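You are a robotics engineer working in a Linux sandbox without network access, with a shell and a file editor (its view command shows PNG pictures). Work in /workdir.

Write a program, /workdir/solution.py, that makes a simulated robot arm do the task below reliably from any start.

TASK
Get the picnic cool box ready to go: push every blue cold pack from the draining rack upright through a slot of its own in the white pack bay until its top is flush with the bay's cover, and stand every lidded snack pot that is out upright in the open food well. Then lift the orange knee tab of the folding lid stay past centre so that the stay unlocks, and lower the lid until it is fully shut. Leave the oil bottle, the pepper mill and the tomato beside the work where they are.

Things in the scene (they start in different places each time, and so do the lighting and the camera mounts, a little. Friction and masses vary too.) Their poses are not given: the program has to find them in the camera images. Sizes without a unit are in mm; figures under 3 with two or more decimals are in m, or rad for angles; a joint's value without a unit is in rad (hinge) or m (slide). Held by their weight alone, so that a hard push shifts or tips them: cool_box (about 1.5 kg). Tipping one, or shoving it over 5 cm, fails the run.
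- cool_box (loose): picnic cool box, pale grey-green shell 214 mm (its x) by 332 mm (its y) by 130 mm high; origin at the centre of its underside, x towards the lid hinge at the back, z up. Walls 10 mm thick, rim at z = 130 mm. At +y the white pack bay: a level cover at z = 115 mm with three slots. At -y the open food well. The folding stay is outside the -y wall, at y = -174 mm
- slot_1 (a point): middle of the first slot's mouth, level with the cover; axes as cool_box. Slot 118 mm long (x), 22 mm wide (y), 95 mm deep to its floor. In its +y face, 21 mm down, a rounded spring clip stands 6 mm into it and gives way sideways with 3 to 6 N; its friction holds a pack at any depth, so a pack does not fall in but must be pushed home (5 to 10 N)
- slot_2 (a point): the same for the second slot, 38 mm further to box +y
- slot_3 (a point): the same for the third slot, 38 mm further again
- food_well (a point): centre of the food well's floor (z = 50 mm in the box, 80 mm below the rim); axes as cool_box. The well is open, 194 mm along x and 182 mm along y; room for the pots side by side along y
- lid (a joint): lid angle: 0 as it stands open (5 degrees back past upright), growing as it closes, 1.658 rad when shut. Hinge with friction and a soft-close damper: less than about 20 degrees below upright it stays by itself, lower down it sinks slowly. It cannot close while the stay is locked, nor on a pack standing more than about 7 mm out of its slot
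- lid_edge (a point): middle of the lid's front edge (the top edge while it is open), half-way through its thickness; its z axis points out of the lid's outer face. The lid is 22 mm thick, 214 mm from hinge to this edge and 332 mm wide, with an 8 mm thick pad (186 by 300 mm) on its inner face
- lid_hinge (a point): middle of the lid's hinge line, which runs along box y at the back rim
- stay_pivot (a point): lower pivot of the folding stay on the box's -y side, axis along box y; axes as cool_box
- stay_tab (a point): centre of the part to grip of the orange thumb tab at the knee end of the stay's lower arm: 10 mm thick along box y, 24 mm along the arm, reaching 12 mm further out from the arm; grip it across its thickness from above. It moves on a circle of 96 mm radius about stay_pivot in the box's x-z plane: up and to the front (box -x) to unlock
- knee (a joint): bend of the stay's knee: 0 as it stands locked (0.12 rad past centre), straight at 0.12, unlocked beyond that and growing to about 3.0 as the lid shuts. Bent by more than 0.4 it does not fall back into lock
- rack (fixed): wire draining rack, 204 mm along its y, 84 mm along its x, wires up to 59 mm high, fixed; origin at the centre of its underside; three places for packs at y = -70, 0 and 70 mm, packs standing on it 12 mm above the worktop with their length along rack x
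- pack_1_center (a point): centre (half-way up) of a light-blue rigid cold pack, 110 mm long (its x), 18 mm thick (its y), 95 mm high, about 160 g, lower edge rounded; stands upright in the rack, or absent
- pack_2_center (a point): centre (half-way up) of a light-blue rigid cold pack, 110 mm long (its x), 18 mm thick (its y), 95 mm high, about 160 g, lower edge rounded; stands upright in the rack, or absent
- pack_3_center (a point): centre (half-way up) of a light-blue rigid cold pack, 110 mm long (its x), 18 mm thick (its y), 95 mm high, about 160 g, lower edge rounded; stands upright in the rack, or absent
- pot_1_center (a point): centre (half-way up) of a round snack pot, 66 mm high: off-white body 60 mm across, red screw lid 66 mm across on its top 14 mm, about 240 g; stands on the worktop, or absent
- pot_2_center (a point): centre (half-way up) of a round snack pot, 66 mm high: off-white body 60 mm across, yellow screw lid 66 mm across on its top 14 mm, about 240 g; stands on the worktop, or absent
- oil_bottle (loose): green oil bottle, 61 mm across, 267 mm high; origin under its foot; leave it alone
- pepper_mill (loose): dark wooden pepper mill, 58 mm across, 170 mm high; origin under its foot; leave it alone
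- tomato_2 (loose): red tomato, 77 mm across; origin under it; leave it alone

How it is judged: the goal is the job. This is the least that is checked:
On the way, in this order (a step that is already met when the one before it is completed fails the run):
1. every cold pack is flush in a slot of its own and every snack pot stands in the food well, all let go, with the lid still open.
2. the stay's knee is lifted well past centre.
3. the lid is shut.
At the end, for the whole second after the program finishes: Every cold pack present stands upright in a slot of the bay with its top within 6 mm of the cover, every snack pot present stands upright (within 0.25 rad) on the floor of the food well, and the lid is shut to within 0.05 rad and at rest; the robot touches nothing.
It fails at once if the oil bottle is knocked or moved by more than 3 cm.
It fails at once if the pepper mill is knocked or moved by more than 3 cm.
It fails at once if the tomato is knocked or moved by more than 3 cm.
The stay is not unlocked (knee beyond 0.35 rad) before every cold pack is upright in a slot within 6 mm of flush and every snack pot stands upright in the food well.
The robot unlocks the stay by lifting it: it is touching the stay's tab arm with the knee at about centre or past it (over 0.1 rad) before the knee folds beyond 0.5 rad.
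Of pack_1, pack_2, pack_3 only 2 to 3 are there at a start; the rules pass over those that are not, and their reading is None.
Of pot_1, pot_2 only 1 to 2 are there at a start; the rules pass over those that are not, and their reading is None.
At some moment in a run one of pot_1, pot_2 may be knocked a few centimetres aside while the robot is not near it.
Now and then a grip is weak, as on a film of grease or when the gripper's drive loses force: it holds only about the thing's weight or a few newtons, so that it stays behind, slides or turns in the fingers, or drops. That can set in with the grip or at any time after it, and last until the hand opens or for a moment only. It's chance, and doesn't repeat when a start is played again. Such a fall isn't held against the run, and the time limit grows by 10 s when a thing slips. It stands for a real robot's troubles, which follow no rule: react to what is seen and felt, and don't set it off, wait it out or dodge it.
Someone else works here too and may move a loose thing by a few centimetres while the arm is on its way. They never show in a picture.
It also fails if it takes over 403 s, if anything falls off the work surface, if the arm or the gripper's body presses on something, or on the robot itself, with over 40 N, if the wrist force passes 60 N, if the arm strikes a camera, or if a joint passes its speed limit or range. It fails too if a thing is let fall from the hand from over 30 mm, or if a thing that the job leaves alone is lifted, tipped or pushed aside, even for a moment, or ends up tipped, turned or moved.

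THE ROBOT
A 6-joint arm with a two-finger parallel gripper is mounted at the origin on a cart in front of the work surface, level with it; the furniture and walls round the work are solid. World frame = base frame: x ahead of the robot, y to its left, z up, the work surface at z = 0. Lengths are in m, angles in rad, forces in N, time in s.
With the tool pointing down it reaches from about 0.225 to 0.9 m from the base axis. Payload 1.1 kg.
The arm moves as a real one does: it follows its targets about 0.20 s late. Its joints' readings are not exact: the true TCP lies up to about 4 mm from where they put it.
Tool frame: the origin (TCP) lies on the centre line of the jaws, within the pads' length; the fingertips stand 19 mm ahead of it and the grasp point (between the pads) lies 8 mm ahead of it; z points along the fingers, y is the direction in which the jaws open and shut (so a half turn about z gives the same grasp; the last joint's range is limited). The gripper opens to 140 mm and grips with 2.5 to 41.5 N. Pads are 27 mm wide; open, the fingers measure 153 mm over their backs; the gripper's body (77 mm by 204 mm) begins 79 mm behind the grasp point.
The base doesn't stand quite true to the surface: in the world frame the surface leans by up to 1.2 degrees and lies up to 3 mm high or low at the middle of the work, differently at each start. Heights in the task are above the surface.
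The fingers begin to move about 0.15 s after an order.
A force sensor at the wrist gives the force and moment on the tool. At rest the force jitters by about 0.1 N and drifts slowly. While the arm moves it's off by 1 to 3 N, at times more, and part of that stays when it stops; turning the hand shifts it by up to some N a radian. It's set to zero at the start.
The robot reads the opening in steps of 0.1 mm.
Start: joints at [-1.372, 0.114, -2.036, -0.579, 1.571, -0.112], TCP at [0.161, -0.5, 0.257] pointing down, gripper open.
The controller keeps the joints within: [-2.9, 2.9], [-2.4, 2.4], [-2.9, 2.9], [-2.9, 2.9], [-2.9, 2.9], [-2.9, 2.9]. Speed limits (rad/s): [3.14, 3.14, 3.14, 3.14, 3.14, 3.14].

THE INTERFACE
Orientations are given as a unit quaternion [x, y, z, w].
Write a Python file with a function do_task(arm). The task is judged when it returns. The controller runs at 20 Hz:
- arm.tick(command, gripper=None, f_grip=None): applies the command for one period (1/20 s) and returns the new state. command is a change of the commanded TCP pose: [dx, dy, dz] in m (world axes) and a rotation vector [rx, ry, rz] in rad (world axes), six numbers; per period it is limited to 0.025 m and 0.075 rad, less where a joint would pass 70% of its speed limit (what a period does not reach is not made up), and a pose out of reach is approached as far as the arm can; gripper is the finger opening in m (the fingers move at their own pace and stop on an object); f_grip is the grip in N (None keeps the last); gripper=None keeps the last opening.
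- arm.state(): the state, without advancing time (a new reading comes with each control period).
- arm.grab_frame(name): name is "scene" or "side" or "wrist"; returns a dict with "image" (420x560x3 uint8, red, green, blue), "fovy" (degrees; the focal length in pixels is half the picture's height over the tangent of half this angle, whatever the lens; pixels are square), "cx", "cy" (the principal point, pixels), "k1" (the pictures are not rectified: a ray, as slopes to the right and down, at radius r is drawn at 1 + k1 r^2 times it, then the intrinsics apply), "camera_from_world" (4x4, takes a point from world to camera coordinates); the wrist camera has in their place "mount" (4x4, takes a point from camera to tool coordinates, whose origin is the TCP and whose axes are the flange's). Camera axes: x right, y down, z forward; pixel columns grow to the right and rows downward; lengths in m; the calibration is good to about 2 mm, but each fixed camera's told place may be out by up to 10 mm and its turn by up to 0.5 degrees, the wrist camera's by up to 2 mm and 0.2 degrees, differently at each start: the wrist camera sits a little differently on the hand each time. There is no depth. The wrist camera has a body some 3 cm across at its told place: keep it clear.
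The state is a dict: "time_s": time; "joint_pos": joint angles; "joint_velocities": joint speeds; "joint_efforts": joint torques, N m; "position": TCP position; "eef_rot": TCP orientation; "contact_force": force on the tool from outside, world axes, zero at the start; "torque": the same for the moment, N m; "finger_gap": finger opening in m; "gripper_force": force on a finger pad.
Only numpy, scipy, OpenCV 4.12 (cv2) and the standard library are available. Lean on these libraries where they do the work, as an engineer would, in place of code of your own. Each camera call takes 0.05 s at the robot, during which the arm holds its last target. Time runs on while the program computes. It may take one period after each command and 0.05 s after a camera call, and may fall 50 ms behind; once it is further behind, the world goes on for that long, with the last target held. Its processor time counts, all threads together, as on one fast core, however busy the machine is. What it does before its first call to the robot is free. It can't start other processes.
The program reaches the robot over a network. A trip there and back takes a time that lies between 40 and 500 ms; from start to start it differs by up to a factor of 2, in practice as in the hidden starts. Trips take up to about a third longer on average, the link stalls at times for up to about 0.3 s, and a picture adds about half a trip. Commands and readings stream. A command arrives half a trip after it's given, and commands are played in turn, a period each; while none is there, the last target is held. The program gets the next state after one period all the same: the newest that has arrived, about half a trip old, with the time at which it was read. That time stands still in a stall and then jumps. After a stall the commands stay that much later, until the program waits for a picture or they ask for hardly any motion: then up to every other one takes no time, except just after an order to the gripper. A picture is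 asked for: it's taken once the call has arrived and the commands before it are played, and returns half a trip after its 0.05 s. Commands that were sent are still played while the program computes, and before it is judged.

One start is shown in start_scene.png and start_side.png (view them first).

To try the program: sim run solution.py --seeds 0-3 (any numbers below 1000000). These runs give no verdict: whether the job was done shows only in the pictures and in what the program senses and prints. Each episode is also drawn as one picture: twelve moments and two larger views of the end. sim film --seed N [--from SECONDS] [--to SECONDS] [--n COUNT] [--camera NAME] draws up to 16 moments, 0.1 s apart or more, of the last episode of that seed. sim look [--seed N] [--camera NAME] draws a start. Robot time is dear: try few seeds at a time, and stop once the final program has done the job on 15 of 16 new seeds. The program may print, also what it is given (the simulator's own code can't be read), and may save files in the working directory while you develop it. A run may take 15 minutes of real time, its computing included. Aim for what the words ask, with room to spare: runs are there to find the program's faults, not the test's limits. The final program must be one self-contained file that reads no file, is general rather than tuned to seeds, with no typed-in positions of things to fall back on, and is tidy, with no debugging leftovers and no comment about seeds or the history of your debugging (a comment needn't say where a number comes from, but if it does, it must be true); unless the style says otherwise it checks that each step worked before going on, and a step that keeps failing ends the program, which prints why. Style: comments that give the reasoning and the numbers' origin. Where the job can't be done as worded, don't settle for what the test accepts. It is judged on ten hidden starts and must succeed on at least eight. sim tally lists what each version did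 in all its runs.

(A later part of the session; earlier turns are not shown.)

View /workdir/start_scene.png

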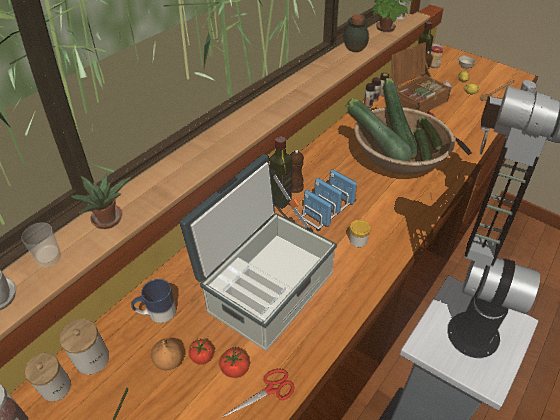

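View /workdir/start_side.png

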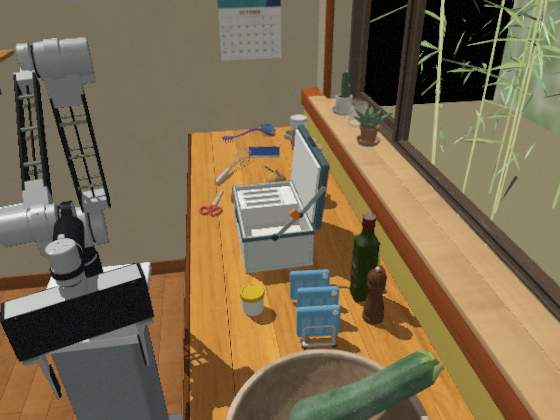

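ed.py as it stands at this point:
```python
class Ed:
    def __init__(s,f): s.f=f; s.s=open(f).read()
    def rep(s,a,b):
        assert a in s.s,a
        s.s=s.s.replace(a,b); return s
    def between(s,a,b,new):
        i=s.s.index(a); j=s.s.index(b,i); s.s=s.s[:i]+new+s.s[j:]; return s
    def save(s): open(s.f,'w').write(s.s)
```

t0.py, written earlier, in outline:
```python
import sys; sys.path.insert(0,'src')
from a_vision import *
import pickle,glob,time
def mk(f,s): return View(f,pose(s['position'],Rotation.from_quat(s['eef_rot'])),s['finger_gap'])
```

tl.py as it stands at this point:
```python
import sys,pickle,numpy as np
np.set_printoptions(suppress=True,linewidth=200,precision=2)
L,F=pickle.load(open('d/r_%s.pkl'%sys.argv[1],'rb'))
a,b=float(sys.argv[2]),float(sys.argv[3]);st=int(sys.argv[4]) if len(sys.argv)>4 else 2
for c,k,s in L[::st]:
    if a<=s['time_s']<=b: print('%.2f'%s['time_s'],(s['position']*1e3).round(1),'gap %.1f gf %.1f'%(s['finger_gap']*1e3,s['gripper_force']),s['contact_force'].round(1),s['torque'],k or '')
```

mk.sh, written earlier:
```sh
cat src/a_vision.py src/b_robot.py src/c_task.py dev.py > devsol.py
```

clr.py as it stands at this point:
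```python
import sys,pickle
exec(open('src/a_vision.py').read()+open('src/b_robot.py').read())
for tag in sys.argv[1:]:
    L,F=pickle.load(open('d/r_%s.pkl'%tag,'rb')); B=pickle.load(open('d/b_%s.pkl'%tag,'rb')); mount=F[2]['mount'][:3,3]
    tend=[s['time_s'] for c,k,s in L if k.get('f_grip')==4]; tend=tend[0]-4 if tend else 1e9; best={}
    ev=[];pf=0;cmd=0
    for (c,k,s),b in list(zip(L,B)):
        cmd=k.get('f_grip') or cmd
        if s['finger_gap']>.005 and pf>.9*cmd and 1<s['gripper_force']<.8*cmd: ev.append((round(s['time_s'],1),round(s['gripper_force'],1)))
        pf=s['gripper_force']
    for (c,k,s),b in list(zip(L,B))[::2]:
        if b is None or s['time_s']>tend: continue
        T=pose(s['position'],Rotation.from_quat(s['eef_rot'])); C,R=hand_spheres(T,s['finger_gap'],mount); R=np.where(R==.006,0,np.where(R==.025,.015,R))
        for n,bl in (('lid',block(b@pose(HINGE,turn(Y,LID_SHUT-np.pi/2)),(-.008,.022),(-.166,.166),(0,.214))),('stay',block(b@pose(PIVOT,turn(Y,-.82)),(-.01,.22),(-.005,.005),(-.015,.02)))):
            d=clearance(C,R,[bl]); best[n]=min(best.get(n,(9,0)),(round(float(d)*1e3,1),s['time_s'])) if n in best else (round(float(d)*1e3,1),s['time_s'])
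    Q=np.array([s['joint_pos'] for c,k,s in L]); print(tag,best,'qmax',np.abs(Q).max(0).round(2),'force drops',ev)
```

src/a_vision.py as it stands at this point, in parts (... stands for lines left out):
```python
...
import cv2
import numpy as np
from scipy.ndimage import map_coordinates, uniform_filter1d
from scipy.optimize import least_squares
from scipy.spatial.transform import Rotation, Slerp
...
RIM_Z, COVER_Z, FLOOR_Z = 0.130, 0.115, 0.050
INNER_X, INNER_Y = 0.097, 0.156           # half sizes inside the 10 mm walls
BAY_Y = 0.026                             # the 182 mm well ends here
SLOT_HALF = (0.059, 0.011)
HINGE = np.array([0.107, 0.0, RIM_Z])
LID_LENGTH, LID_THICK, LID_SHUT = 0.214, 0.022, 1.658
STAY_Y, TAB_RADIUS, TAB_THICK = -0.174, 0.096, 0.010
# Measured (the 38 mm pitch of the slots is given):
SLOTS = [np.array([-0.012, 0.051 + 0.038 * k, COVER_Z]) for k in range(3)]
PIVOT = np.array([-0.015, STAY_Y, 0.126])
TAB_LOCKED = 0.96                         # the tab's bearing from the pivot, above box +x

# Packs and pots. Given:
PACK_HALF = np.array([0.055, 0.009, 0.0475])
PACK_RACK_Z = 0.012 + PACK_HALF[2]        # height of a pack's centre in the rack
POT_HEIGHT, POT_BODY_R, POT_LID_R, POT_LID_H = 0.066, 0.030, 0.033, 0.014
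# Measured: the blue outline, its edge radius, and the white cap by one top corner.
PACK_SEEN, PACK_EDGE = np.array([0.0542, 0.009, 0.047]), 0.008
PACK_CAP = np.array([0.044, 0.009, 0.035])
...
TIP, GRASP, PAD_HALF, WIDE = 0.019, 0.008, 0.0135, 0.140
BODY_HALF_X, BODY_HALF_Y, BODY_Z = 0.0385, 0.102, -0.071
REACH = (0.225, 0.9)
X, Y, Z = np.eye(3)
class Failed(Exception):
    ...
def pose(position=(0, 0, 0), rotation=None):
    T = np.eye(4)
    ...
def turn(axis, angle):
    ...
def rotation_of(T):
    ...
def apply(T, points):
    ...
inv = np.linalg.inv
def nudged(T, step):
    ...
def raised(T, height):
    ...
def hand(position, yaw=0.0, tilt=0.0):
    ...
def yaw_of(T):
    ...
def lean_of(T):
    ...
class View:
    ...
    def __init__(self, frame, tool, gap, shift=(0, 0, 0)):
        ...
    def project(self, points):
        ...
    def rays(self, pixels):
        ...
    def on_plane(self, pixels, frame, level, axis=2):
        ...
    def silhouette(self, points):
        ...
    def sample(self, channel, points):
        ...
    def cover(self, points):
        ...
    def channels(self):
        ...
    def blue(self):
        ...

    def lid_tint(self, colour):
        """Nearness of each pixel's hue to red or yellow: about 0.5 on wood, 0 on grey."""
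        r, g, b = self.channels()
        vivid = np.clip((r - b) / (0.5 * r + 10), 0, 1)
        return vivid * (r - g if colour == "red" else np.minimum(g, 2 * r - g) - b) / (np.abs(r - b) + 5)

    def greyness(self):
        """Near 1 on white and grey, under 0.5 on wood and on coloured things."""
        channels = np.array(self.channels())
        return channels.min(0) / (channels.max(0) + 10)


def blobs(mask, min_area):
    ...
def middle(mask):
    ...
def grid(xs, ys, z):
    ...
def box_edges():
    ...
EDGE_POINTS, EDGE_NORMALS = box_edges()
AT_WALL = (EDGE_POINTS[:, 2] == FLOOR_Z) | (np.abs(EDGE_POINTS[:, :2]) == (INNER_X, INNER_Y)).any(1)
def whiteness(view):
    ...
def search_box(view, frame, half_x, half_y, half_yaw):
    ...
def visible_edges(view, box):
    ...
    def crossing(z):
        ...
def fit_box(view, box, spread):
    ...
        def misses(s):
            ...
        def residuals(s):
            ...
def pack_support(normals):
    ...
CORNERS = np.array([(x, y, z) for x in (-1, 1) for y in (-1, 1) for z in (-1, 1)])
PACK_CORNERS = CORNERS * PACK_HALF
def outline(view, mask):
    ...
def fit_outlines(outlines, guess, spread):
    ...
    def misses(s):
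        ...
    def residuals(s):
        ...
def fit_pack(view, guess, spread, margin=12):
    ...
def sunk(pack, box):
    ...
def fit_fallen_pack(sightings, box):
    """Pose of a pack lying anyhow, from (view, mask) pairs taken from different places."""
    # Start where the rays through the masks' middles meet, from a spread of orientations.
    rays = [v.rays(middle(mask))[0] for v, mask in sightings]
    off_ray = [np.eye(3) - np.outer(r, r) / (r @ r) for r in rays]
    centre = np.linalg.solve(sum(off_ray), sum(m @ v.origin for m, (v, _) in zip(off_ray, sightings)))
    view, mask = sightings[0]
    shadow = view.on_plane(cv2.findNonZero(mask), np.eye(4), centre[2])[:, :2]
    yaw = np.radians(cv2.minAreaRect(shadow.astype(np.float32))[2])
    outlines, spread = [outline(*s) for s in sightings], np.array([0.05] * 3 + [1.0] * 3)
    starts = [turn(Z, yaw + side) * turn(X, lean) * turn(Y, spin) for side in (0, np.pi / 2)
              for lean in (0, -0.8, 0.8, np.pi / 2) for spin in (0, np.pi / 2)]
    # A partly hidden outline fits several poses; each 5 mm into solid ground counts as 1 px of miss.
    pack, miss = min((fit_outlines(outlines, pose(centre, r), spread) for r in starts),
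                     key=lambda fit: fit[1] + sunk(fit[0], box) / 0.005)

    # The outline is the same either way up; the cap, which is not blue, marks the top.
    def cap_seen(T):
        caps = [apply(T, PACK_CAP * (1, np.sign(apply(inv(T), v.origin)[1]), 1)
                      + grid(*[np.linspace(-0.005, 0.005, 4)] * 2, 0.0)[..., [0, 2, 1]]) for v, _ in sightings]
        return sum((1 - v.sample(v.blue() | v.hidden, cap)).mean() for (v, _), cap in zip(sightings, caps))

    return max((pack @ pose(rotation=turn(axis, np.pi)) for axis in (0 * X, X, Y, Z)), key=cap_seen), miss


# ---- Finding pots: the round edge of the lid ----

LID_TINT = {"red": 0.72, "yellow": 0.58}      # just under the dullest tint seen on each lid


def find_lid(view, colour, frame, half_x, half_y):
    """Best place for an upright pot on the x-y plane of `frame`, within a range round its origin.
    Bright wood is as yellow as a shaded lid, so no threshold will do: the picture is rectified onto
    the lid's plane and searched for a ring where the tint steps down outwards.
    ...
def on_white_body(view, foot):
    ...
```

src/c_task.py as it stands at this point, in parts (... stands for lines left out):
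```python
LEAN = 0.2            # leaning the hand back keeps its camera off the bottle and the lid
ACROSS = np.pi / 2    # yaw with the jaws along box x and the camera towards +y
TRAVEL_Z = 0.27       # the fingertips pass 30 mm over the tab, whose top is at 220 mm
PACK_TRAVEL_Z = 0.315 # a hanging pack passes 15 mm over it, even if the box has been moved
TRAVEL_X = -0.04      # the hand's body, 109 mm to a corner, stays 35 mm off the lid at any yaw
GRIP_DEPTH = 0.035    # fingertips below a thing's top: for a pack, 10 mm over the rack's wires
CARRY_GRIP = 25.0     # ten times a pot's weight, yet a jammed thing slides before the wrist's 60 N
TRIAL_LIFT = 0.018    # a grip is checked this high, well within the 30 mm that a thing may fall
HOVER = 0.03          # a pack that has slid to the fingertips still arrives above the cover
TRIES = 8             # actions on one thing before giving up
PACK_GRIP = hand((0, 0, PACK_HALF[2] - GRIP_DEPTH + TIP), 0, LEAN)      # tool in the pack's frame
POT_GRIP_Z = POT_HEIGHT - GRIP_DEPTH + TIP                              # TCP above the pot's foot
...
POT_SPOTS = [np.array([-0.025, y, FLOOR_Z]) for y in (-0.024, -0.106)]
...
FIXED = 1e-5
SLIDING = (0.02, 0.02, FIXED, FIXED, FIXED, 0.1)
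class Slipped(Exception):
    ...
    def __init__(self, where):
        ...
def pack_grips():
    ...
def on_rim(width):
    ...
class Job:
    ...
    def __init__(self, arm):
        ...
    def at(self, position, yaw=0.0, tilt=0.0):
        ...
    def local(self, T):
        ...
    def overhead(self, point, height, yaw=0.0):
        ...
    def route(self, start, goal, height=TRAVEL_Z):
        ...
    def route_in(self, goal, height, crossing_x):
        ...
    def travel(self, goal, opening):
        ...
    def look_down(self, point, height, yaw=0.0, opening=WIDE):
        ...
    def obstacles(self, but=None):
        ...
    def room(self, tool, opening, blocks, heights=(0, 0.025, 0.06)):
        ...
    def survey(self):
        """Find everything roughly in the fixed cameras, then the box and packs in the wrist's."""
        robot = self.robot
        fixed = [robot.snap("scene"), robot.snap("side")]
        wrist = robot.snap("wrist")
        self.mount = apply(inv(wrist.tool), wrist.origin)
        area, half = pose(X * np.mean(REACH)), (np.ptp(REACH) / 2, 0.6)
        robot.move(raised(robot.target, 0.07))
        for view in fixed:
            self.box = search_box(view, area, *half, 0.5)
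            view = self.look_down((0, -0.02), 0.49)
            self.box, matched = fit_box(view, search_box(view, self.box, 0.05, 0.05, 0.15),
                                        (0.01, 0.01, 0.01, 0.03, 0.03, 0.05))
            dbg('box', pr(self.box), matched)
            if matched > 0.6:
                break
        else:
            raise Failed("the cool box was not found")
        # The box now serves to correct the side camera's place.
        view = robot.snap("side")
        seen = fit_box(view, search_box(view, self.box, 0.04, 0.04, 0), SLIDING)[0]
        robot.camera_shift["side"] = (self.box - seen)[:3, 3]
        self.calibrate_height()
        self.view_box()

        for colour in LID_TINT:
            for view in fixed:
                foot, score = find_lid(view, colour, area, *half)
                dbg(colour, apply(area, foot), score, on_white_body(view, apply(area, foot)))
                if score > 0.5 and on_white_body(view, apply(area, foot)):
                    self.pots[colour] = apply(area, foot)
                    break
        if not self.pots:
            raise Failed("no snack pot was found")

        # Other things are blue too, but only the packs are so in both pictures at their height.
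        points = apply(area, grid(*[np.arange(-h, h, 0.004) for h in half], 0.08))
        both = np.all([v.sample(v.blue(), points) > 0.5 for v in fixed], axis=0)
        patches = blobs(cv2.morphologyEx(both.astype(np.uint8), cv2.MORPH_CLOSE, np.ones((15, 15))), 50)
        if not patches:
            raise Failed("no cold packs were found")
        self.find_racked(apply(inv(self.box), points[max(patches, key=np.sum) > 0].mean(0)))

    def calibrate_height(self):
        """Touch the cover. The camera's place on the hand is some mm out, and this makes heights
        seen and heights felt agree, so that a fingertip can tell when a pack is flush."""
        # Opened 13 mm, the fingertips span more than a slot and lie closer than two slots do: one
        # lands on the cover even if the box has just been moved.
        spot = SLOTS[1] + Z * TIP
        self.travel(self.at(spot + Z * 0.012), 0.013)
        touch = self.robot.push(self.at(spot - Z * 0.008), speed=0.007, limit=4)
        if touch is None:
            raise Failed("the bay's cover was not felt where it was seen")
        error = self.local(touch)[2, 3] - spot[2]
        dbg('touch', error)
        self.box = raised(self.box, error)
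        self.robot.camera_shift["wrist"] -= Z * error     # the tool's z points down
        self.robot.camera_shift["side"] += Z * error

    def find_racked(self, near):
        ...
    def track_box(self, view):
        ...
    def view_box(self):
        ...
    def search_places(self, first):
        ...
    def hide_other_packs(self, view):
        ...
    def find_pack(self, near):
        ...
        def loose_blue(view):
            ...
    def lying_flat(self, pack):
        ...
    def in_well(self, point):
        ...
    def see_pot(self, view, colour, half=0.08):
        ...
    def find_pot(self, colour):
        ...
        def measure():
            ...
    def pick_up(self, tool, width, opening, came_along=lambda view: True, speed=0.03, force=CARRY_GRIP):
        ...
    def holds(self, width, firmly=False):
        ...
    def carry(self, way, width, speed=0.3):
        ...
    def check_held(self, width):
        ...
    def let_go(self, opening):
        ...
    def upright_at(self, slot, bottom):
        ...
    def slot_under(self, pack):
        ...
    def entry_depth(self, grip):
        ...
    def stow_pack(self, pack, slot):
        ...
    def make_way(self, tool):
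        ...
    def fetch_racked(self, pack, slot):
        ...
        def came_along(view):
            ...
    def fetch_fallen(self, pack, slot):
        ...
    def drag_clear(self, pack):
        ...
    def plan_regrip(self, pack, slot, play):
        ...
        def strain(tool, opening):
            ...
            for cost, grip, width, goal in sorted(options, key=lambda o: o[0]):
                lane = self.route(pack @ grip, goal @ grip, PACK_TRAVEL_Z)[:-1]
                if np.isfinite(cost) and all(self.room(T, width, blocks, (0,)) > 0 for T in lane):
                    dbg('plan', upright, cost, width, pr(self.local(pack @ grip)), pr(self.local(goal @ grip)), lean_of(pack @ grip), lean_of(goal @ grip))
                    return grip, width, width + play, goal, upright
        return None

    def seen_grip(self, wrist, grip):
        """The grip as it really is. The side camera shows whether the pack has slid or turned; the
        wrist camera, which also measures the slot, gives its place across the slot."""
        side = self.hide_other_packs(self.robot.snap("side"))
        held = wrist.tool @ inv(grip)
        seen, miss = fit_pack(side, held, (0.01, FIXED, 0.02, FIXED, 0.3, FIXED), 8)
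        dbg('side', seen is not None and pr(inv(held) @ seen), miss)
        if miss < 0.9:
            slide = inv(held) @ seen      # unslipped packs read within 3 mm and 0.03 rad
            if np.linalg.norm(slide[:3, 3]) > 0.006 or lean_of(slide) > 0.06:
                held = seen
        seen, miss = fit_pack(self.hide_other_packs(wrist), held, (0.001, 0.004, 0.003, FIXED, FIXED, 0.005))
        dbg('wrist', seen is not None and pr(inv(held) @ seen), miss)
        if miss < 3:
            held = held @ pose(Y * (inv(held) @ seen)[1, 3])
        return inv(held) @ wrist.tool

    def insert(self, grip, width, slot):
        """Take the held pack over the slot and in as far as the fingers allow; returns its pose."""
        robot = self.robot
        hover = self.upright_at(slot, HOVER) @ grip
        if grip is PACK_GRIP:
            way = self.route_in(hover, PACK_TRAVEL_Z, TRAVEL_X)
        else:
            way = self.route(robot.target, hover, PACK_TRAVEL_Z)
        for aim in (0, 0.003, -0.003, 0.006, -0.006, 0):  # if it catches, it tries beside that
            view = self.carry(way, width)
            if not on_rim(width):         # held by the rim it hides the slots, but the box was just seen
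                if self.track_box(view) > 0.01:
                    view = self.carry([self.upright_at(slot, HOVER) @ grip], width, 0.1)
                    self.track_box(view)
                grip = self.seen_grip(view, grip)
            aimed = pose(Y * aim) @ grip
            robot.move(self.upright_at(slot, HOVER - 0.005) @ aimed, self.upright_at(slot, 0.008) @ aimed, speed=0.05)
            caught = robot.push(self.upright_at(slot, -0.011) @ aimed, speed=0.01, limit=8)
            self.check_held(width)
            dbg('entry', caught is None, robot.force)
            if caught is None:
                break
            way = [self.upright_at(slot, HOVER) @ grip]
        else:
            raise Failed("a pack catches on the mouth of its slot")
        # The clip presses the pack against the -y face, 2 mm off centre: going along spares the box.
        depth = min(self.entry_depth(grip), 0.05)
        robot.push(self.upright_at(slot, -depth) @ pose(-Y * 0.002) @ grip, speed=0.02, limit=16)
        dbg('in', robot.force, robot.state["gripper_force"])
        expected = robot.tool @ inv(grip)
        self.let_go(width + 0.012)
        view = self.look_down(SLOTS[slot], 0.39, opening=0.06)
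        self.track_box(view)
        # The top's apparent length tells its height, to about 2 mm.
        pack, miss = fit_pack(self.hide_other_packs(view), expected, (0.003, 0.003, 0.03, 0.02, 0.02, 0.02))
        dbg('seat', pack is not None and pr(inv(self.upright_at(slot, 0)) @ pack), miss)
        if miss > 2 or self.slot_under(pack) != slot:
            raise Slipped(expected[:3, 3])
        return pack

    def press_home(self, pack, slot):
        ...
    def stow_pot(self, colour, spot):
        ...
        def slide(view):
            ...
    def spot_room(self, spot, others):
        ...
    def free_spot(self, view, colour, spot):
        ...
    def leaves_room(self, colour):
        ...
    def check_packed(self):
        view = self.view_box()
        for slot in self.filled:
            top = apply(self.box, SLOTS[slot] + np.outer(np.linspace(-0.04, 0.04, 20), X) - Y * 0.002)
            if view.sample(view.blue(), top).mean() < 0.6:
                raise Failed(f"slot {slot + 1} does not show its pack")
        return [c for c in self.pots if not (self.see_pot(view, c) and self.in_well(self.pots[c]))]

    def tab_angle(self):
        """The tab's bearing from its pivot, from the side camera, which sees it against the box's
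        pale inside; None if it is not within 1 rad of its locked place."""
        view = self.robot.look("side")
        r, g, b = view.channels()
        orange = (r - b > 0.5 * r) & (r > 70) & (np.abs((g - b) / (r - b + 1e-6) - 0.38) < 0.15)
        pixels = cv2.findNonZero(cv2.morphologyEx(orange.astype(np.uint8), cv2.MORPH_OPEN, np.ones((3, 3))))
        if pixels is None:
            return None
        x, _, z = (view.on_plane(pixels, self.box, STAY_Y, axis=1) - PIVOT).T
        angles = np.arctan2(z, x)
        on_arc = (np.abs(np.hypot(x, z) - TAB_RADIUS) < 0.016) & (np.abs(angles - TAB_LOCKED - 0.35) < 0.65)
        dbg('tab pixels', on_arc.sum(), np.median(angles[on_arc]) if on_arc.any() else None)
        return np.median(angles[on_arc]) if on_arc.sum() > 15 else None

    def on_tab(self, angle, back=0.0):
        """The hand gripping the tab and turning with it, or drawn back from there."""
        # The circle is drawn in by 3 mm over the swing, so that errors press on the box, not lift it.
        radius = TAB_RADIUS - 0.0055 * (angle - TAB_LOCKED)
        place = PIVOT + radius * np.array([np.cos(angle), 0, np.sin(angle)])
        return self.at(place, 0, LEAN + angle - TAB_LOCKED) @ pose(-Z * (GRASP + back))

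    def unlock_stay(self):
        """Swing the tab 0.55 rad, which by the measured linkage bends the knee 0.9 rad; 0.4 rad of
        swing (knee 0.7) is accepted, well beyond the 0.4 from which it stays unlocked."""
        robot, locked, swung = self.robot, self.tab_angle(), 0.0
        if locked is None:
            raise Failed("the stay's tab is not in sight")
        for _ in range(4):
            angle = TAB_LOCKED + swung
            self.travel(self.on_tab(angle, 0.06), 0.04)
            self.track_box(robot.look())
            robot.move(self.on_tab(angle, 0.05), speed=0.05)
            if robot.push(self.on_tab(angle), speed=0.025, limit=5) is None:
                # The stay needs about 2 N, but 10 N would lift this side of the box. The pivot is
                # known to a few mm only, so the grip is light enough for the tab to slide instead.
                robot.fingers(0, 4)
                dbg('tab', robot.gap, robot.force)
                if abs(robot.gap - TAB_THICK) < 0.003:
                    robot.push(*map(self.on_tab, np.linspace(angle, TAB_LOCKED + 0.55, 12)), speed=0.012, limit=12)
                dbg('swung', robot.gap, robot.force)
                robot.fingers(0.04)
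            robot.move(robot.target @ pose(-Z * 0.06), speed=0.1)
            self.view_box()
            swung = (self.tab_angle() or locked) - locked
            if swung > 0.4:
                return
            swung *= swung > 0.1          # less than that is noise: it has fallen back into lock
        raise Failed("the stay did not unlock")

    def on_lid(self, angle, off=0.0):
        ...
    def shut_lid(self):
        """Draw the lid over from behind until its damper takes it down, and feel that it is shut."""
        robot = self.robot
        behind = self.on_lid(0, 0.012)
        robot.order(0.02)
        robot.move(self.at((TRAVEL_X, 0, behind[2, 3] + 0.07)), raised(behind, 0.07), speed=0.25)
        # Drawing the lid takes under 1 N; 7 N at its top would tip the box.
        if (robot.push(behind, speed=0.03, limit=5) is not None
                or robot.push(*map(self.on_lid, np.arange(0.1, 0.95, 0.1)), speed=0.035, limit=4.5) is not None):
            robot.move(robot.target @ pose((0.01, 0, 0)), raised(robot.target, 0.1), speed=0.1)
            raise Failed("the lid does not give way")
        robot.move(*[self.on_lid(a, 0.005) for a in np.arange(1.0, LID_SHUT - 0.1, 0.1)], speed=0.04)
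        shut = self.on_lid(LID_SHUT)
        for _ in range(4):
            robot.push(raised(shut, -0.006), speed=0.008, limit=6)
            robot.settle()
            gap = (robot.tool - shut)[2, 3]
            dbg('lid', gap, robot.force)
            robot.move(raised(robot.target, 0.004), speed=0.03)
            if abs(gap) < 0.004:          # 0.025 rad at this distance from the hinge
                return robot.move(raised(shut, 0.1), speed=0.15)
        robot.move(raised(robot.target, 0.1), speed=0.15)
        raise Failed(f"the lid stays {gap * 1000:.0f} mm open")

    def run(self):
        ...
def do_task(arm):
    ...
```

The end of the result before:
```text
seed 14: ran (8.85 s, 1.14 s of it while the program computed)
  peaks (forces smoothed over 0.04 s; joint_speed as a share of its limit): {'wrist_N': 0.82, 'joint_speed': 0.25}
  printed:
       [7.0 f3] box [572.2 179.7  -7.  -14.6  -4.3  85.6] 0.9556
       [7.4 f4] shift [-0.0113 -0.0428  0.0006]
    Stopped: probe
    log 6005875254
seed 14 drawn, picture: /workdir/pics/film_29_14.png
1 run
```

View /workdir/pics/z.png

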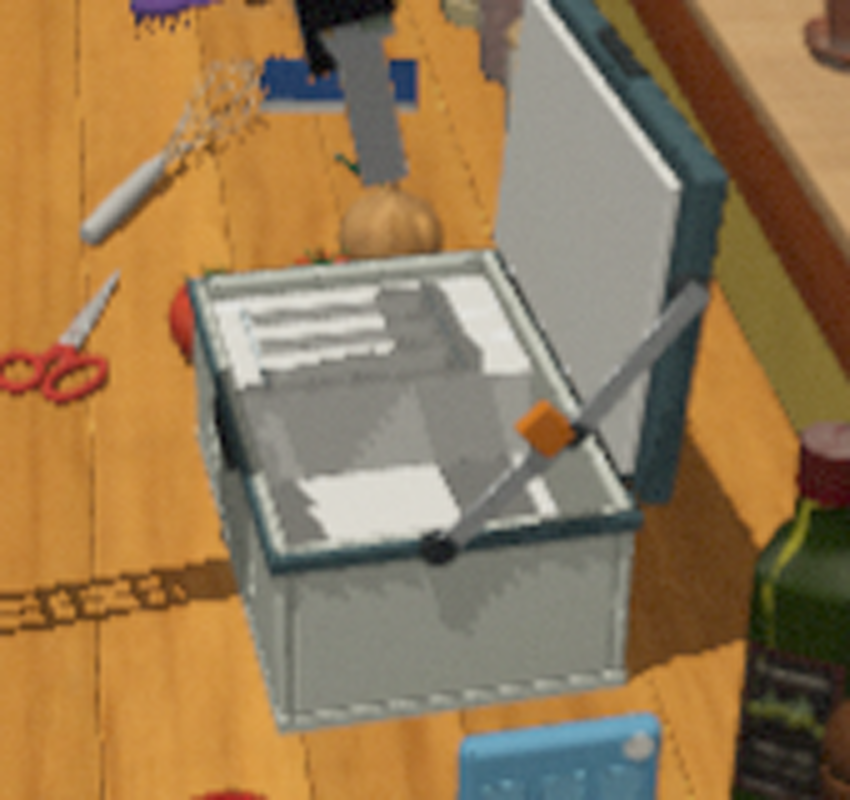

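```bash
cd /workdir; python3 - <<'E'
from ed import Ed
e=Ed('src/a_vision.py')
e.rep('''    def greyness(self):''','''    def orange(self):
        """Mask of the tab's orange, which is redder than the wood."""
        r, g, b = self.channels()
        mask = (r - b > 0.5 * r) & (r > 70) & (np.abs((g - b) / (np.abs(r - b) + 1) - 0.38) < 0.15)
        return cv2.morphologyEx(mask.astype(np.uint8), cv2.MORPH_OPEN, np.ones((3, 3)))

    def greyness(self):''')
e.between("    # The outline is the same either way up","\n\n# ---- Finding pots",'''    # The outline is the same either way up. The cap marks the top: a spot that is not blue with blue
    # beside it. Where it cannot be seen, as on a pack standing in a slot, up is up.
    def top_marked(T):
        score = T[2, 2]
        for view, _ in sightings:
            cap = PACK_CAP * (1, np.sign(apply(inv(T), view.origin)[1]), 1) + CORNERS * (0.003, 0, 0.003)
            blue = view.blue()
            score += ((1 - view.sample(blue | view.hidden, apply(T, cap))).mean()
                      * view.sample(blue, apply(T, cap - X * 0.018)).mean())
        return score

    return max((pack @ pose(rotation=turn(axis, np.pi)) for axis in (0 * X, X, Y, Z)), key=top_marked), miss
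''')
e.s+='''

# ---- Finding the stay's tab ----

def find_tab(view, box, expected, within):
    """Middle of the tab in the box's frame: the orange blob of its size nearest to `expected`, or
    None. The side camera sees it face on, against the box's pale inside."""
    places = []
    for blob in blobs(view.orange(), 15):
        points = view.on_plane(cv2.findNonZero(blob), box, STAY_Y, axis=1)
        if np.ptp(points, axis=0).max() < 0.05 and np.linalg.norm(points.mean(0) - expected) < within:
            places.append(points.mean(0))
    return min(places, key=lambda p: np.linalg.norm(p - expected), default=None)
'''
e.save()
E
cat > t8.py <<'E'
from t0 import *
for fn in sorted(glob.glob('d/r_*'))+sorted(glob.glob('d/p2*')):
    L,F=pickle.load(open(fn,'rb')); V=[mk(f,f['st']) for f in F[:6]]
    b0=search_box(V[0],pose((.56,0,0)),.3,.3,.2); v=V[3] if '/r_' in fn else V[4]
    if not v.on_wrist or v.origin[2]<.45: continue
    b,q=fit_box(v,search_box(v,b0,.05,.05,.1),(.01,.01,.01,.03,.03,.05))
    s,q=fit_box(V[1],search_box(V[1],b,.04,.04,0),(.02,.02,1e-5,1e-5,1e-5,.1)); sv=View(F[1],V[1].tool,.14,(b-s)[:3,3])
    print(fn[4:14],(b-s)[:3,3],round(q,2),find_tab(V[1],b,np.array([.045,STAY_Y,.198]),.04),find_tab(sv,b,np.array([.045,STAY_Y,.198]),.04))
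E
python3 t8.py
```

```text
1802389277 [ 0.0096 -0.0185  0.0001] 1.0 [ 0.0352 -0.174   0.2085] [ 0.0489 -0.174   0.1967]
1802408490 [-0.0037 -0.026   0.0004] 0.78 [ 0.0462 -0.174   0.2115] [ 0.0471 -0.174   0.1956]
2638496478 [ 0.0094 -0.0182  0.0001] 1.0 [ 0.0353 -0.174   0.2085] [ 0.0488 -0.174   0.1968]
2638500823 [-0.0038 -0.027   0.0004] 0.78 [ 0.0464 -0.174   0.2115] [ 0.0475 -0.174   0.195 ]
3426238145 [-0.0123 -0.0193  0.0002] 1.0 [ 0.0525 -0.174   0.2114] [ 0.0445 -0.174   0.1988]
3426239686 [-0.0054 -0.029   0.0005] 0.78 [ 0.0475 -0.174   0.2126] [ 0.0473 -0.174   0.1948]
431171920. [ 0.004  -0.0085 -0.    ] 1.0 [ 0.041  -0.174   0.2012] [ 0.0467 -0.174   0.1961]
4593007132 [ 0.0097 -0.0094  0.0002] 0.94 [ 0.0348 -0.174   0.2052] [ 0.0459 -0.174   0.1999]
4593020120 [ 0.0021 -0.0178 -0.    ] 0.99 [ 0.0429 -0.174   0.2069] [ 0.0482 -0.174   0.1964]
5322146531 [ 0.0021 -0.0179 -0.    ] 0.99 [ 0.0428 -0.174   0.2069] [ 0.0482 -0.174   0.1963]
5322216273 [-0.0059 -0.0023  0.0001] 1.0 [ 0.0514 -0.174   0.2008] [ 0.046  -0.174   0.1992]
5322644821 [-0.001  -0.0025 -0.    ] 0.87 [ 0.0461 -0.174   0.2001] [ 0.0456 -0.174   0.1985]
6005875254 [0.0043 0.0001 0.    ] 0.98 [ 0.0429 -0.174   0.1981] [ 0.0472 -0.174   0.1979]
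622170934. [ 0.0042 -0.0088  0.    ] 0.98 [ 0.0411 -0.174   0.201 ] [ 0.0471 -0.174   0.1957]
990219709. [ 0.0034 -0.0166 -0.0002] 0.93 [ 0.0389 -0.174   0.2067] [ 0.0455 -0.174   0.1972]
_179922016 [ 0.0093 -0.018   0.0001] 1.0 [ 0.0356 -0.174   0.2087] [ 0.0489 -0.174   0.1972]
_179922016 [-0.0127 -0.0192  0.0002] 0.99 [ 0.0532 -0.174   0.2106] [ 0.0448 -0.174   0.198 ]
_179922017 [-0.0041  0.0078 -0.    ] 0.91 [ 0.0523 -0.174   0.1946] [ 0.0467 -0.174   0.1997]
_179922017 [ 0.0034 -0.017  -0.0002] 0.93 [ 0.0405 -0.174   0.2069] [ 0.0472 -0.174   0.1971]
_179922020 [-0.0022 -0.0347 -0.0001] 0.98 [ 0.0426 -0.174   0.2173] [ 0.0477 -0.174   0.1955]
_179922020 [-0.0056 -0.0286  0.0004] 0.78 [ 0.0483 -0.174   0.2126] [ 0.0478 -0.174   0.195 ]
```

```bash
cd /workdir; python3 - <<'E'
from ed import Ed
e=Ed('src/a_vision.py')
e.rep("""above box +x
""","""above box +x
TAB_SEEN = np.array([0.046, STAY_Y, 0.199])       # middle of all its orange, in the side camera
""").save()
e=Ed('src/c_task.py')
e.between("        # The box now serves","        for colour in LID_TINT",'''        self.calibrate_height()
        self.view_box()
        self.calibrate_side()

''')
e.rep('''        self.robot.camera_shift["side"] += Z * error
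''','''
    def calibrate_side(self):
        """Correct the side camera's place, some 20 mm out at the box, by the locked tab."""
        tab = find_tab(self.robot.snap("side"), self.box, TAB_SEEN, 0.04)
        dbg('tab at', tab)
        if tab is None:
            raise Failed("the stay's tab is not in sight")
        self.robot.camera_shift["side"] += self.box[:3, :3] @ (TAB_SEEN - tab)
''')
e.between("    def seen_grip(","    def insert(",'''    def seen_grip(self, wrist, grip, doubtful):
        """The face grip as it really is. The wrist camera, which also measures the slot, gives the
        pack's place across it and shows whether it has moved in the fingers; if it has, or the
        grip is `doubtful`, the side camera shows how it has slid and turned."""
        held = wrist.tool @ inv(grip)
        self.hide_other_packs(wrist)
        seen, miss = fit_pack(wrist, held, (0.0005, 0.004, 0.01, FIXED, FIXED, 0.005))
        dbg('wrist', seen is not None and pr(inv(held) @ seen), miss)
        if doubtful or miss > 1.5 or abs((inv(held) @ seen)[2, 3]) > 0.006:
            side = self.hide_other_packs(self.robot.snap("side"))
            slid, miss = fit_pack(side, held, (0.01, FIXED, 0.02, FIXED, 0.3, FIXED), 8)
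            dbg('side', slid is not None and pr(inv(held) @ slid), miss)
            if miss < 1.0:                # good to about 3 mm and 0.03 rad
                held = slid
            seen, miss = fit_pack(wrist, held, (0.003, 0.004, 0.003, FIXED, 0.02, 0.005))
            dbg('wrist2', seen is not None and pr(inv(held) @ seen), miss)
            return inv(seen if miss < 2 else held) @ wrist.tool
        return pose(-Y * (inv(held) @ seen)[1, 3]) @ grip

''')
e.rep("grip = self.seen_grip(view, grip)","grip = self.seen_grip(view, grip, caught is not None)")
e.rep("        for aim in (0,","        caught = None\n        for aim in (0,")
e.between("    def tab_angle(self):","    def on_tab(",'''    def tab_swing(self):
        """How far the tab has swung from its locked place, by the side camera (0 if not seen)."""
        middle_of_swing = PIVOT + turn(Y, -0.35).apply(TAB_SEEN - PIVOT)
        tab = find_tab(self.robot.snap("side"), self.box, middle_of_swing, 0.055)
        if tab is None:
            return 0.0
        (x, _, z), (x0, _, z0) = tab - PIVOT, TAB_SEEN - PIVOT
        dbg('tab swing', np.arctan2(z, x) - np.arctan2(z0, x0))
        return np.arctan2(z, x) - np.arctan2(z0, x0)

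''')
e.between("        robot, locked, swung =","        for _ in range(4):",'''        robot, swung = self.robot, 0.0
        self.calibrate_side()
''')
e.rep("swung = (self.tab_angle() or locked) - locked","swung = self.tab_swing()")
e.save()
E
sh mk.sh; time sim run devsol.py --seeds 14,17,18,19 > o1.txt; grep -vE "spare|pot slide|track|racked|pot grip|see pot|fine|entry True|\] in " o1.txt | cut -c1-200; python3 clr.py $(grep " log " o1.txt | awk '{print $2}')
```

```text
seed 14: ran (204.82 s, 3.05 s of it while the program computed)
  peaks (forces smoothed over 0.04 s; joint_speed as a share of its limit): {'wrist_N': 17.96, 'joint_speed': 0.56}; upsets: ['pot_2 knocked at 52.5 s']
  printed:
       [7.0 f3] box [572.2 179.7  -7.  -14.4  -3.4  86.1] 0.9571
       [11.3 f3] touch 0.0042
       [14.5 f5] tab at [ 0.0437 -0.174   0.1942]
       [14.6 f5] red [ 0.4444 -0.1246  0.    ] 0.8242 True
       [14.6 f5] yellow [ 0.4444 -0.293   0.    ] 0.7102 True
       [25.0 f8] gripped 0.018 24.7437
       [26.1 f9] lifted [ 0.3 -1.6  3.2  0.   0.  -1. ] 0.1286
       [29.8 f10] wrist [ 0.4 -0.3  4.3  0.   0.  -0. ] 0.3619
       [39.7 f11] seat [ -0.4  -2.6 -46.7   1.4   4.    2.4] 0.09
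       [47.1 f11] pressed -0.0003 [-4.1566 -2.6911 10.7431]
       [56.4 f12] gripped 0.0178 24.9706
       [57.5 f13] lifted [ 0.1 -0.   2.6 -0.   0.   0.1] 0.1721
       [61.4 f14] wrist [ 0.  -0.3  4.9  0.  -0.  -0. ] 0.2138
       [71.8 f15] seat [ -0.6  -2.5 -48.4   0.7   2.6   6.4] 0.1789
       [79.2 f15] pressed -0.0001 [-3.8062 -3.7682 10.9895]
       [89.0 f16] gripped 0.0178 24.9214
       [90.1 f17] lifted [ 0.1  0.   3.  -0.   0.   0. ] 0.1125
       [94.5 f18] wrist [ 0.  -0.2  5.3  0.   0.   5.2] 0.0903
       [105.0 f19] seat [ -1.   -2.1 -46.2   0.8   2.1   6.6] 0.1295
       [112.5 f19] pressed 0.0001 [-4.1849 -2.4344 11.1011]
       [123.9 f20] gripped 0.0649 24.9992
       [131.2 f22] pot down [ 0.4  1.  -8.6 -3.7  0.5 -0.6] 0.0654
       [147.5 f24] gripped 0.0651 24.9997
       [155.9 f26] pot down [ 0.3  1.4 -2.6 -4.7 -0.1 -0.5] 0.0651
       [164.2 f29] tab at [ 0.0462 -0.174   0.198 ]
       [171.1 f30] tab 0.01 [ 0.746  -2.6785 -0.34  ]
       [176.8 f30] swung 0.01 [ 1.3469 -2.3584  4.4223]
       [181.5 f33] tab swing 0.5321
       [201.4 f33] lid -0.0006 [-5.7094 -1.5745 12.189 ]
    Done: 3 packs and 2 pots are in, and the lid is shut.
    log 6103462041
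seed 17: ran (144.2 s, 2.1 s of it while the program computed)
  peaks (forces smoothed over 0.04 s; joint_speed as a share of its limit): {'wrist_N': 18.05, 'joint_speed': 0.62}; upsets: ['pot_1 knocked at 23.0 s']
  printed:
       [6.7 f3] box [574.1 170.   -0.9  10.5  -1.9 -35.1] 0.9389
       [11.1 f3] touch 0.0017
       [13.9 f5] tab at [ 0.0405 -0.174   0.1953]
       [14.0 f5] red [ 0.4511 -0.2818  0.    ] 0.8251 True
       [14.0 f5] yellow [ 0.8705 -0.2753  0.    ] 0.435 False
       [14.0 f5] yellow [ 0.8631 -0.5754  0.    ] 0.4865 False
       [23.6 f7] gripped 0.018 24.8533
       [24.6 f8] lifted [ 0.4 -0.9  2.8  0.   0.   1. ] 0.269
       [28.2 f9] wrist [0.8 0.  2.7 0.  0.  0. ] 0.1075
       [37.8 f10] seat [ -0.1  -2.2 -49.6  -0.   -0.8  -0.5] 0.2058
       [45.2 f10] pressed -0.0002 [-4.7636 -2.3078 12.1557]
       [54.4 f12] gripped 0.0178 24.9797
       [55.4 f13] lifted [ 0.5  0.2  1.1  0.   0.  -1.3] 0.084
       [60.1 f15] wrist [ 0.9 -0.1  0.4  0.   0.   0.2] 0.1297
       [69.6 f16] seat [ -0.   -2.1 -48.8   1.6   2.3   4.4] 0.2542
       [76.9 f16] pressed -0.0001 [-5.1832 -2.5286 11.9025]
       [88.4 f17] gripped 0.0649 25.0008
       [97.0 f19] pot down [ 0.7  1.2 -2.4 -4.5  1.  -0.7] 0.0649
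       [104.6 f22] tab at [ 0.0461 -0.174   0.1983]
       [111.2 f23] tab 0.01 [0.7654 1.7981 0.3329]
       [116.8 f23] swung 0.01 [1.5921 2.9784 6.2508]
       [121.2 f26] tab swing 0.5392
       [140.9 f26] lid -0.0004 [-6.5487 -1.7149 16.1684]
    Done: 2 packs and 1 pots are in, and the lid is shut.
    log 6103723205
seed 18: ran (212.69 s, 5.18 s of it while the program computed)
  peaks (forces smoothed over 0.04 s; joint_speed as a share of its limit): {'wrist_N': 20.23, 'joint_speed': 0.63}; upsets: ['pot_1 knocked at 8.6 s', 'cool_box was moved 35 mm at 10.3 s']
  printed:
       [8.4 f3] box [ 556.3  198.    -2.7   -2.   -13.  -102.4] 0.9238
       [13.0 f3] touch 0.0022
       [16.8 f5] tab at [ 0.0433 -0.174   0.2122]
       [16.9 f5] red [ 0.4479 -0.1521  0.    ] 0.8316 True
       [17.0 f5] yellow [ 0.417  -0.2843  0.    ] 0.7567 True
       [27.5 f7] gripped 0.018 24.681
       [28.6 f8] lifted [ 0.5 -1.7  3.2  0.   0.   2.2] 0.1191
       [32.7 f9] wrist [ 0.4  0.1  4.4 -0.   0.   2.2] 0.0804
       [42.8 f10] seat [ -0.1  -2.4 -49.1   1.3   2.7   5.2] 0.1214
       [50.2 f10] pressed 0.0003 [-6.3788 -3.6701 14.0878]
       [59.8 f11] gripped 0.0178 24.9868
       [61.0 f12] lifted [ 0.3  0.1  3.5 -0.   0.   2. ] 0.2814
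       [65.7 f13] wrist [ 0.4  0.   3.6 -0.   0.   0.1] 0.2424
       [76.0 f14] seat [ -0.1  -2.3 -48.1   0.3   3.4   5.2] 0.0726
       [83.4 f14] pressed 0.0005 [-6.8977 -3.2973 14.4612]
       [93.5 f15] gripped 0.0178 24.9826
       [94.6 f16] lifted [ 0.2  0.1  3.4 -0.   0.   2.3] 0.0711
       [99.7 f17] wrist [ 0.2 -0.1  3.6 -0.   0.   1.1] 0.2638
       [110.1 f18] seat [ -0.9  -2.  -47.4   0.7   2.2   5.5] 0.1172
       [117.8 f18] pressed 0.0006 [-5.7722 -4.271  13.7936]
       [129.4 f19] gripped 0.0649 24.9992
       [138.2 f21] pot down [ 0.8  1.2 -2.1 -4.6  2.  -0.6] 0.0649
       [154.5 f23] gripped 0.0649 24.9988
       [163.5 f26] pot down [ 0.3  1.1 -2.5 -4.2  1.1 -0. ] 0.0649
       [171.9 f29] tab at [ 0.0463 -0.174   0.1985]
       [178.9 f30] tab 0.01 [-0.3666  3.6734  0.4233]
       [184.6 f30] swung 0.01 [ 1.439   4.4213 -0.0212]
       [189.1 f32] tab swing 0.546
       [209.3 f32] lid 0.0001 [-8.5401 -3.7338 17.7374]
    Done: 3 packs and 2 pots are in, and the lid is shut.
    log 6103487639
seed 19: ran (207.52 s, 2.14 s of it while the program computed)
  peaks (forces smoothed over 0.04 s; joint_speed as a share of its limit): {'wrist_N': 17.8, 'joint_speed': 0.64}; upsets: ['pot_2 knocked at 13.6 s']
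  printed:
       [7.4 f3] box [ 559.   209.8   -4.1    7.1   -9.6 -108.3] 0.9955
       [11.8 f3] touch 0.0032
       [15.0 f5] tab at [ 0.0491 -0.174   0.2009]
       [15.1 f5] red [ 0.4553 -0.1554  0.    ] 0.8469 True
       [15.1 f5] yellow [ 0.4356 -0.2889  0.    ] 0.7203 True
       [25.5 f7] gripped 0.0178 24.9104
       [26.7 f8] lifted [ 0.3 -0.1  2.2  0.   0.  -0. ] 0.1567
       [30.6 f9] wrist [ 0.3 -0.3  4.2  0.   0.   0. ] 0.0396
       [40.6 f10] seat [ -0.   -2.4 -48.2  -0.1   2.6   5.1] 0.1216
       [48.0 f10] pressed -0.0001 [-5.5578 -2.6525 12.7066]
       [57.6 f11] gripped 0.0178 24.9888
       [58.8 f12] lifted [ 0.2  0.1 -0.4  0.   0.   2. ] 0.06
       [63.1 f13] wrist [ 0.  -0.3  3.   0.   0.   0. ] 0.0628
       [73.0 f14] seat [ -0.8  -2.2 -48.3   0.6   2.5   4.5] 0.1927
       [80.3 f14] pressed -0.0001 [-5.1649 -3.156  12.0929]
       [90.2 f15] gripped 0.0178 24.9717
       [91.3 f16] lifted [ 0.2 -0.   1.4  0.   0.   2. ] 0.051
       [96.4 f18] wrist [-0.1 -0.3  5.4 -0.   0.   4.3] 0.1045
       [106.4 f19] seat [  0.1  -2.2 -45.9   1.3   2.7   2.9] 0.1015
       [114.0 f19] pressed 0.0 [-4.7072 -3.0427 11.0617]
       [125.4 f20] gripped 0.0648 24.9985
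       [134.1 f22] pot down [ 0.8  1.3 -0.8 -5.1  2.3 -0.5] 0.0648
       [150.3 f24] gripped 0.0649 24.9985
       [159.0 f26] pot down [ 0.5  1.  -1.3 -3.6  0.9 -0.5] 0.0649
       [167.1 f29] tab at [ 0.0458 -0.174   0.1985]
       [174.2 f30] tab 0.01 [-0.0184 -0.5788  0.4992]
       [179.8 f30] swung 0.01 [ 0.4153 -5.7502  2.5682]
       [184.3 f32] tab swing 0.5557
       [204.2 f32] lid -0.0001 [-6.7237 -2.5102 14.5602]
    Done: 3 packs and 2 pots are in, and the lid is shut.
    log 6103340840
seed 14 drawn, picture: /workdir/pics/film_33_14.png
seed 17 drawn, picture: /workdir/pics/film_33_17.png
seed 18 drawn, picture: /workdir/pics/film_33_18.png
seed 19 drawn, picture: /workdir/pics/film_33_19.png
4 run
6103462041 {'lid': (23.4, 156.2667), 'stay': (20.3, 151.35)} qmax [1.37 0.67 2.47 2.01 1.72 2.36] force drops [(36.5, 1.5), (129.2, 18.9), (201.5, 3.2)]
6103723205 {'lid': (24.3, 97.2083), 'stay': (26.2, 92.0)} qmax [1.37 0.63 2.51 2.05 1.71 2.33] force drops [(141.1, 2.4)]
6103487639 {'lid': (24.0, 138.3917), 'stay': (18.1, 158.6667)} qmax [1.37 0.69 2.51 2.06 1.71 2.19] force drops [(209.5, 2.2)]
6103340840 {'lid': (23.8, 134.2833), 'stay': (19.0, 154.4)} qmax [1.37 0.65 2.58 2.11 1.71 2.23] force drops [(37.4, 2.0), (134.5, 6.2)]

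real	6m36.855s
user	0m0.060s
sys	0m0.004s
```

```bash
cd /workdir; python3 tl.py 6103462041 127.5 133 4; grep -A40 "123.9 f20" o1.txt | head -12
```

View /workdir/pics/film_33_18.png

```text
127.55 [548.3 155.5 196.9] gap 64.9 gf 25.0 [ 0.5  0.6 -3.9] [0.09 0.01 0.01] 
128.32 [547.7 160.6 187.2] gap 64.9 gf 25.0 [ 0.1 -0.4 -2.9] [0.03 0.01 0.01] 
128.49 [547.6 160.6 186.8] gap 64.9 gf 25.0 [ 0.4 -0.6 -3.1] [ 0.03  0.05 -0.01] 
128.72 [550.4 160.6 183.1] gap 64.9 gf 25.0 [ 0.2 -0.2 -2.8] [ 0.05 -0.03  0.01] 
128.91 [550.9 160.  173.4] gap 64.9 gf 25.0 [ 0. -0. -3.] [ 0.05 -0.   -0.  ] 
129.10 [550.8 159.7 162.2] gap 64.9 gf 25.0 [-0.2 -0.1 -2.3] [0.04 0.01 0.01] 
129.32 [550.8 159.6 149.2] gap 65.4 gf 25.0 [ 0.   0.3 -3.1] [ 0.03 -0.01 -0.  ] 
129.48 [550.8 159.6 139.3] gap 65.4 gf 25.0 [ 0.4  0.1 -3. ] [ 0.03 -0.01  0.01] 
129.72 [550.8 159.6 125.4] gap 65.4 gf 25.0 [-0.1 -0.5 -2.7] [ 0.04 -0.   -0.01] 
129.91 [550.7 159.6 114. ] gap 65.4 gf 25.0 [ 0.2 -0.8 -4.1] [ 0.03 -0.02 -0.  ] 
130.12 [550.7 159.6 109.4] gap 65.4 gf 25.0 [-0.5 -0.3 -2.8] [ 0.04  0.01 -0.  ] 
130.32 [550.9 159.6 109.2] gap 65.4 gf 25.0 [-0.  -0.2 -2.9] [0.02 0.   0.  ] 
130.49 [550.8 159.6 109. ] gap 65.4 gf 25.0 [ 0.1  0.2 -2.7] [ 0.03 -0.01 -0.01] 
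130.71 [550.8 159.6 108.5] gap 65.4 gf 25.0 [-0.   0.3 -2.7] [ 0.04 -0.   -0.  ] 
130.90 [550.7 159.6 107.1] gap 65.4 gf 25.0 [ 0.1  0.1 -3.5] [ 0.04 -0.   -0.01] 
131.11 [551.2 159.7 106.1] gap 65.4 gf 25.0 [-0.9 -0.2  1.2] [ 0.01  0.1  -0.01] 
131.28 [552.1 159.9 106. ] gap 65.4 gf 25.0 [-2.4 -0.1  8.2] [-0.08  0.71 -0.  ] {'gripper': 0.081, 'f_grip': None}
131.51 [553.1 160.1 106. ] gap 65.4 gf 25.0 [-3.2 -0.6 12.8] [-0.13  1.13  0.01] 
131.72 [552.  159.9 105.3] gap 71.4 gf 0.0 [-0.1 -0.2 -0.4] [0.04 0.   0.01] 
131.91 [551.3 159.7 104.9] gap 80.8 gf 0.0 [ 0.2 -0.3 -0.2] [0.03 0.01 0.01] 
132.12 [551.2 159.7 105.3] gap 81.0 gf 0.0 [ 0.2  0.1 -0.2] [0.04 0.   0.  ] 
132.32 [550.9 159.7 105.7] gap 81.0 gf 0.0 [-0.3 -0.1 -0.3] [0.03 0.01 0.01] 
132.51 [549.8 159.6 111.6] gap 81.0 gf 0.0 [-0.3 -1.1 -0.5] [ 0.04  0.02 -0.01] 
132.72 [551.  160.1 131.3] gap 81.0 gf 0.0 [-0.1 -1.  -1.2] [ 0.03 -0.01  0.  ] 
132.92 [551.1 160.1 152.9] gap 81.0 gf 0.0 [ 0.  -1.2 -1.6] [ 0.04 -0.    0.01] 
       [123.9 f20] gripped 0.0649 24.9992
       [125.1 f21] pot slide 0.0 0.8112
       [128.0 f22] track [ 2.9 -1.1  0.   0.   0.  -6. ] 0.8761
       [128.2 f22] pot slide 0.0 0.8767
       [131.2 f22] pot down [ 0.4  1.  -8.6 -3.7  0.5 -0.6] 0.0654
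       [136.8 f23] see pot red 0.8294 [-0.026 -0.021  0.05 ]
       [140.1 f24] see pot yellow 0.7699 [-0.2005 -0.4519  0.    ]
       [140.1 f24] pot grip 1.5708 0.1
       [147.5 f24] gripped 0.0651 24.9997
       [148.7 f25] pot slide 0.0 0.698
       [151.8 f26] track [-0.5  0.3 -0.   0.   0.   2.1] 1.0
       [151.9 f26] see pot red 0.8941 [-0.0226 -0.0243  0.05  ]
```

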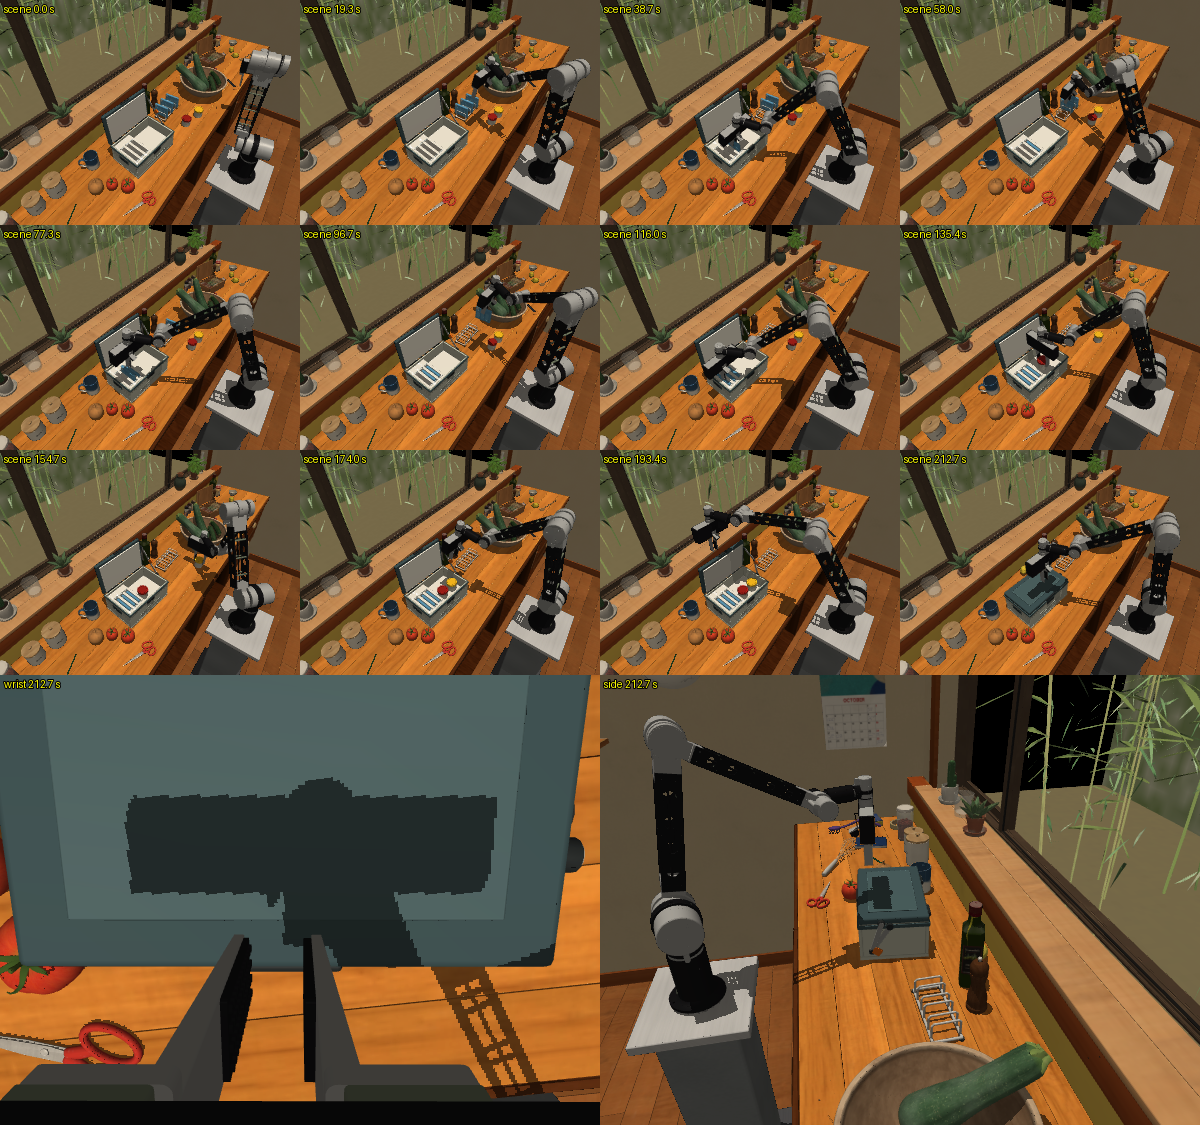

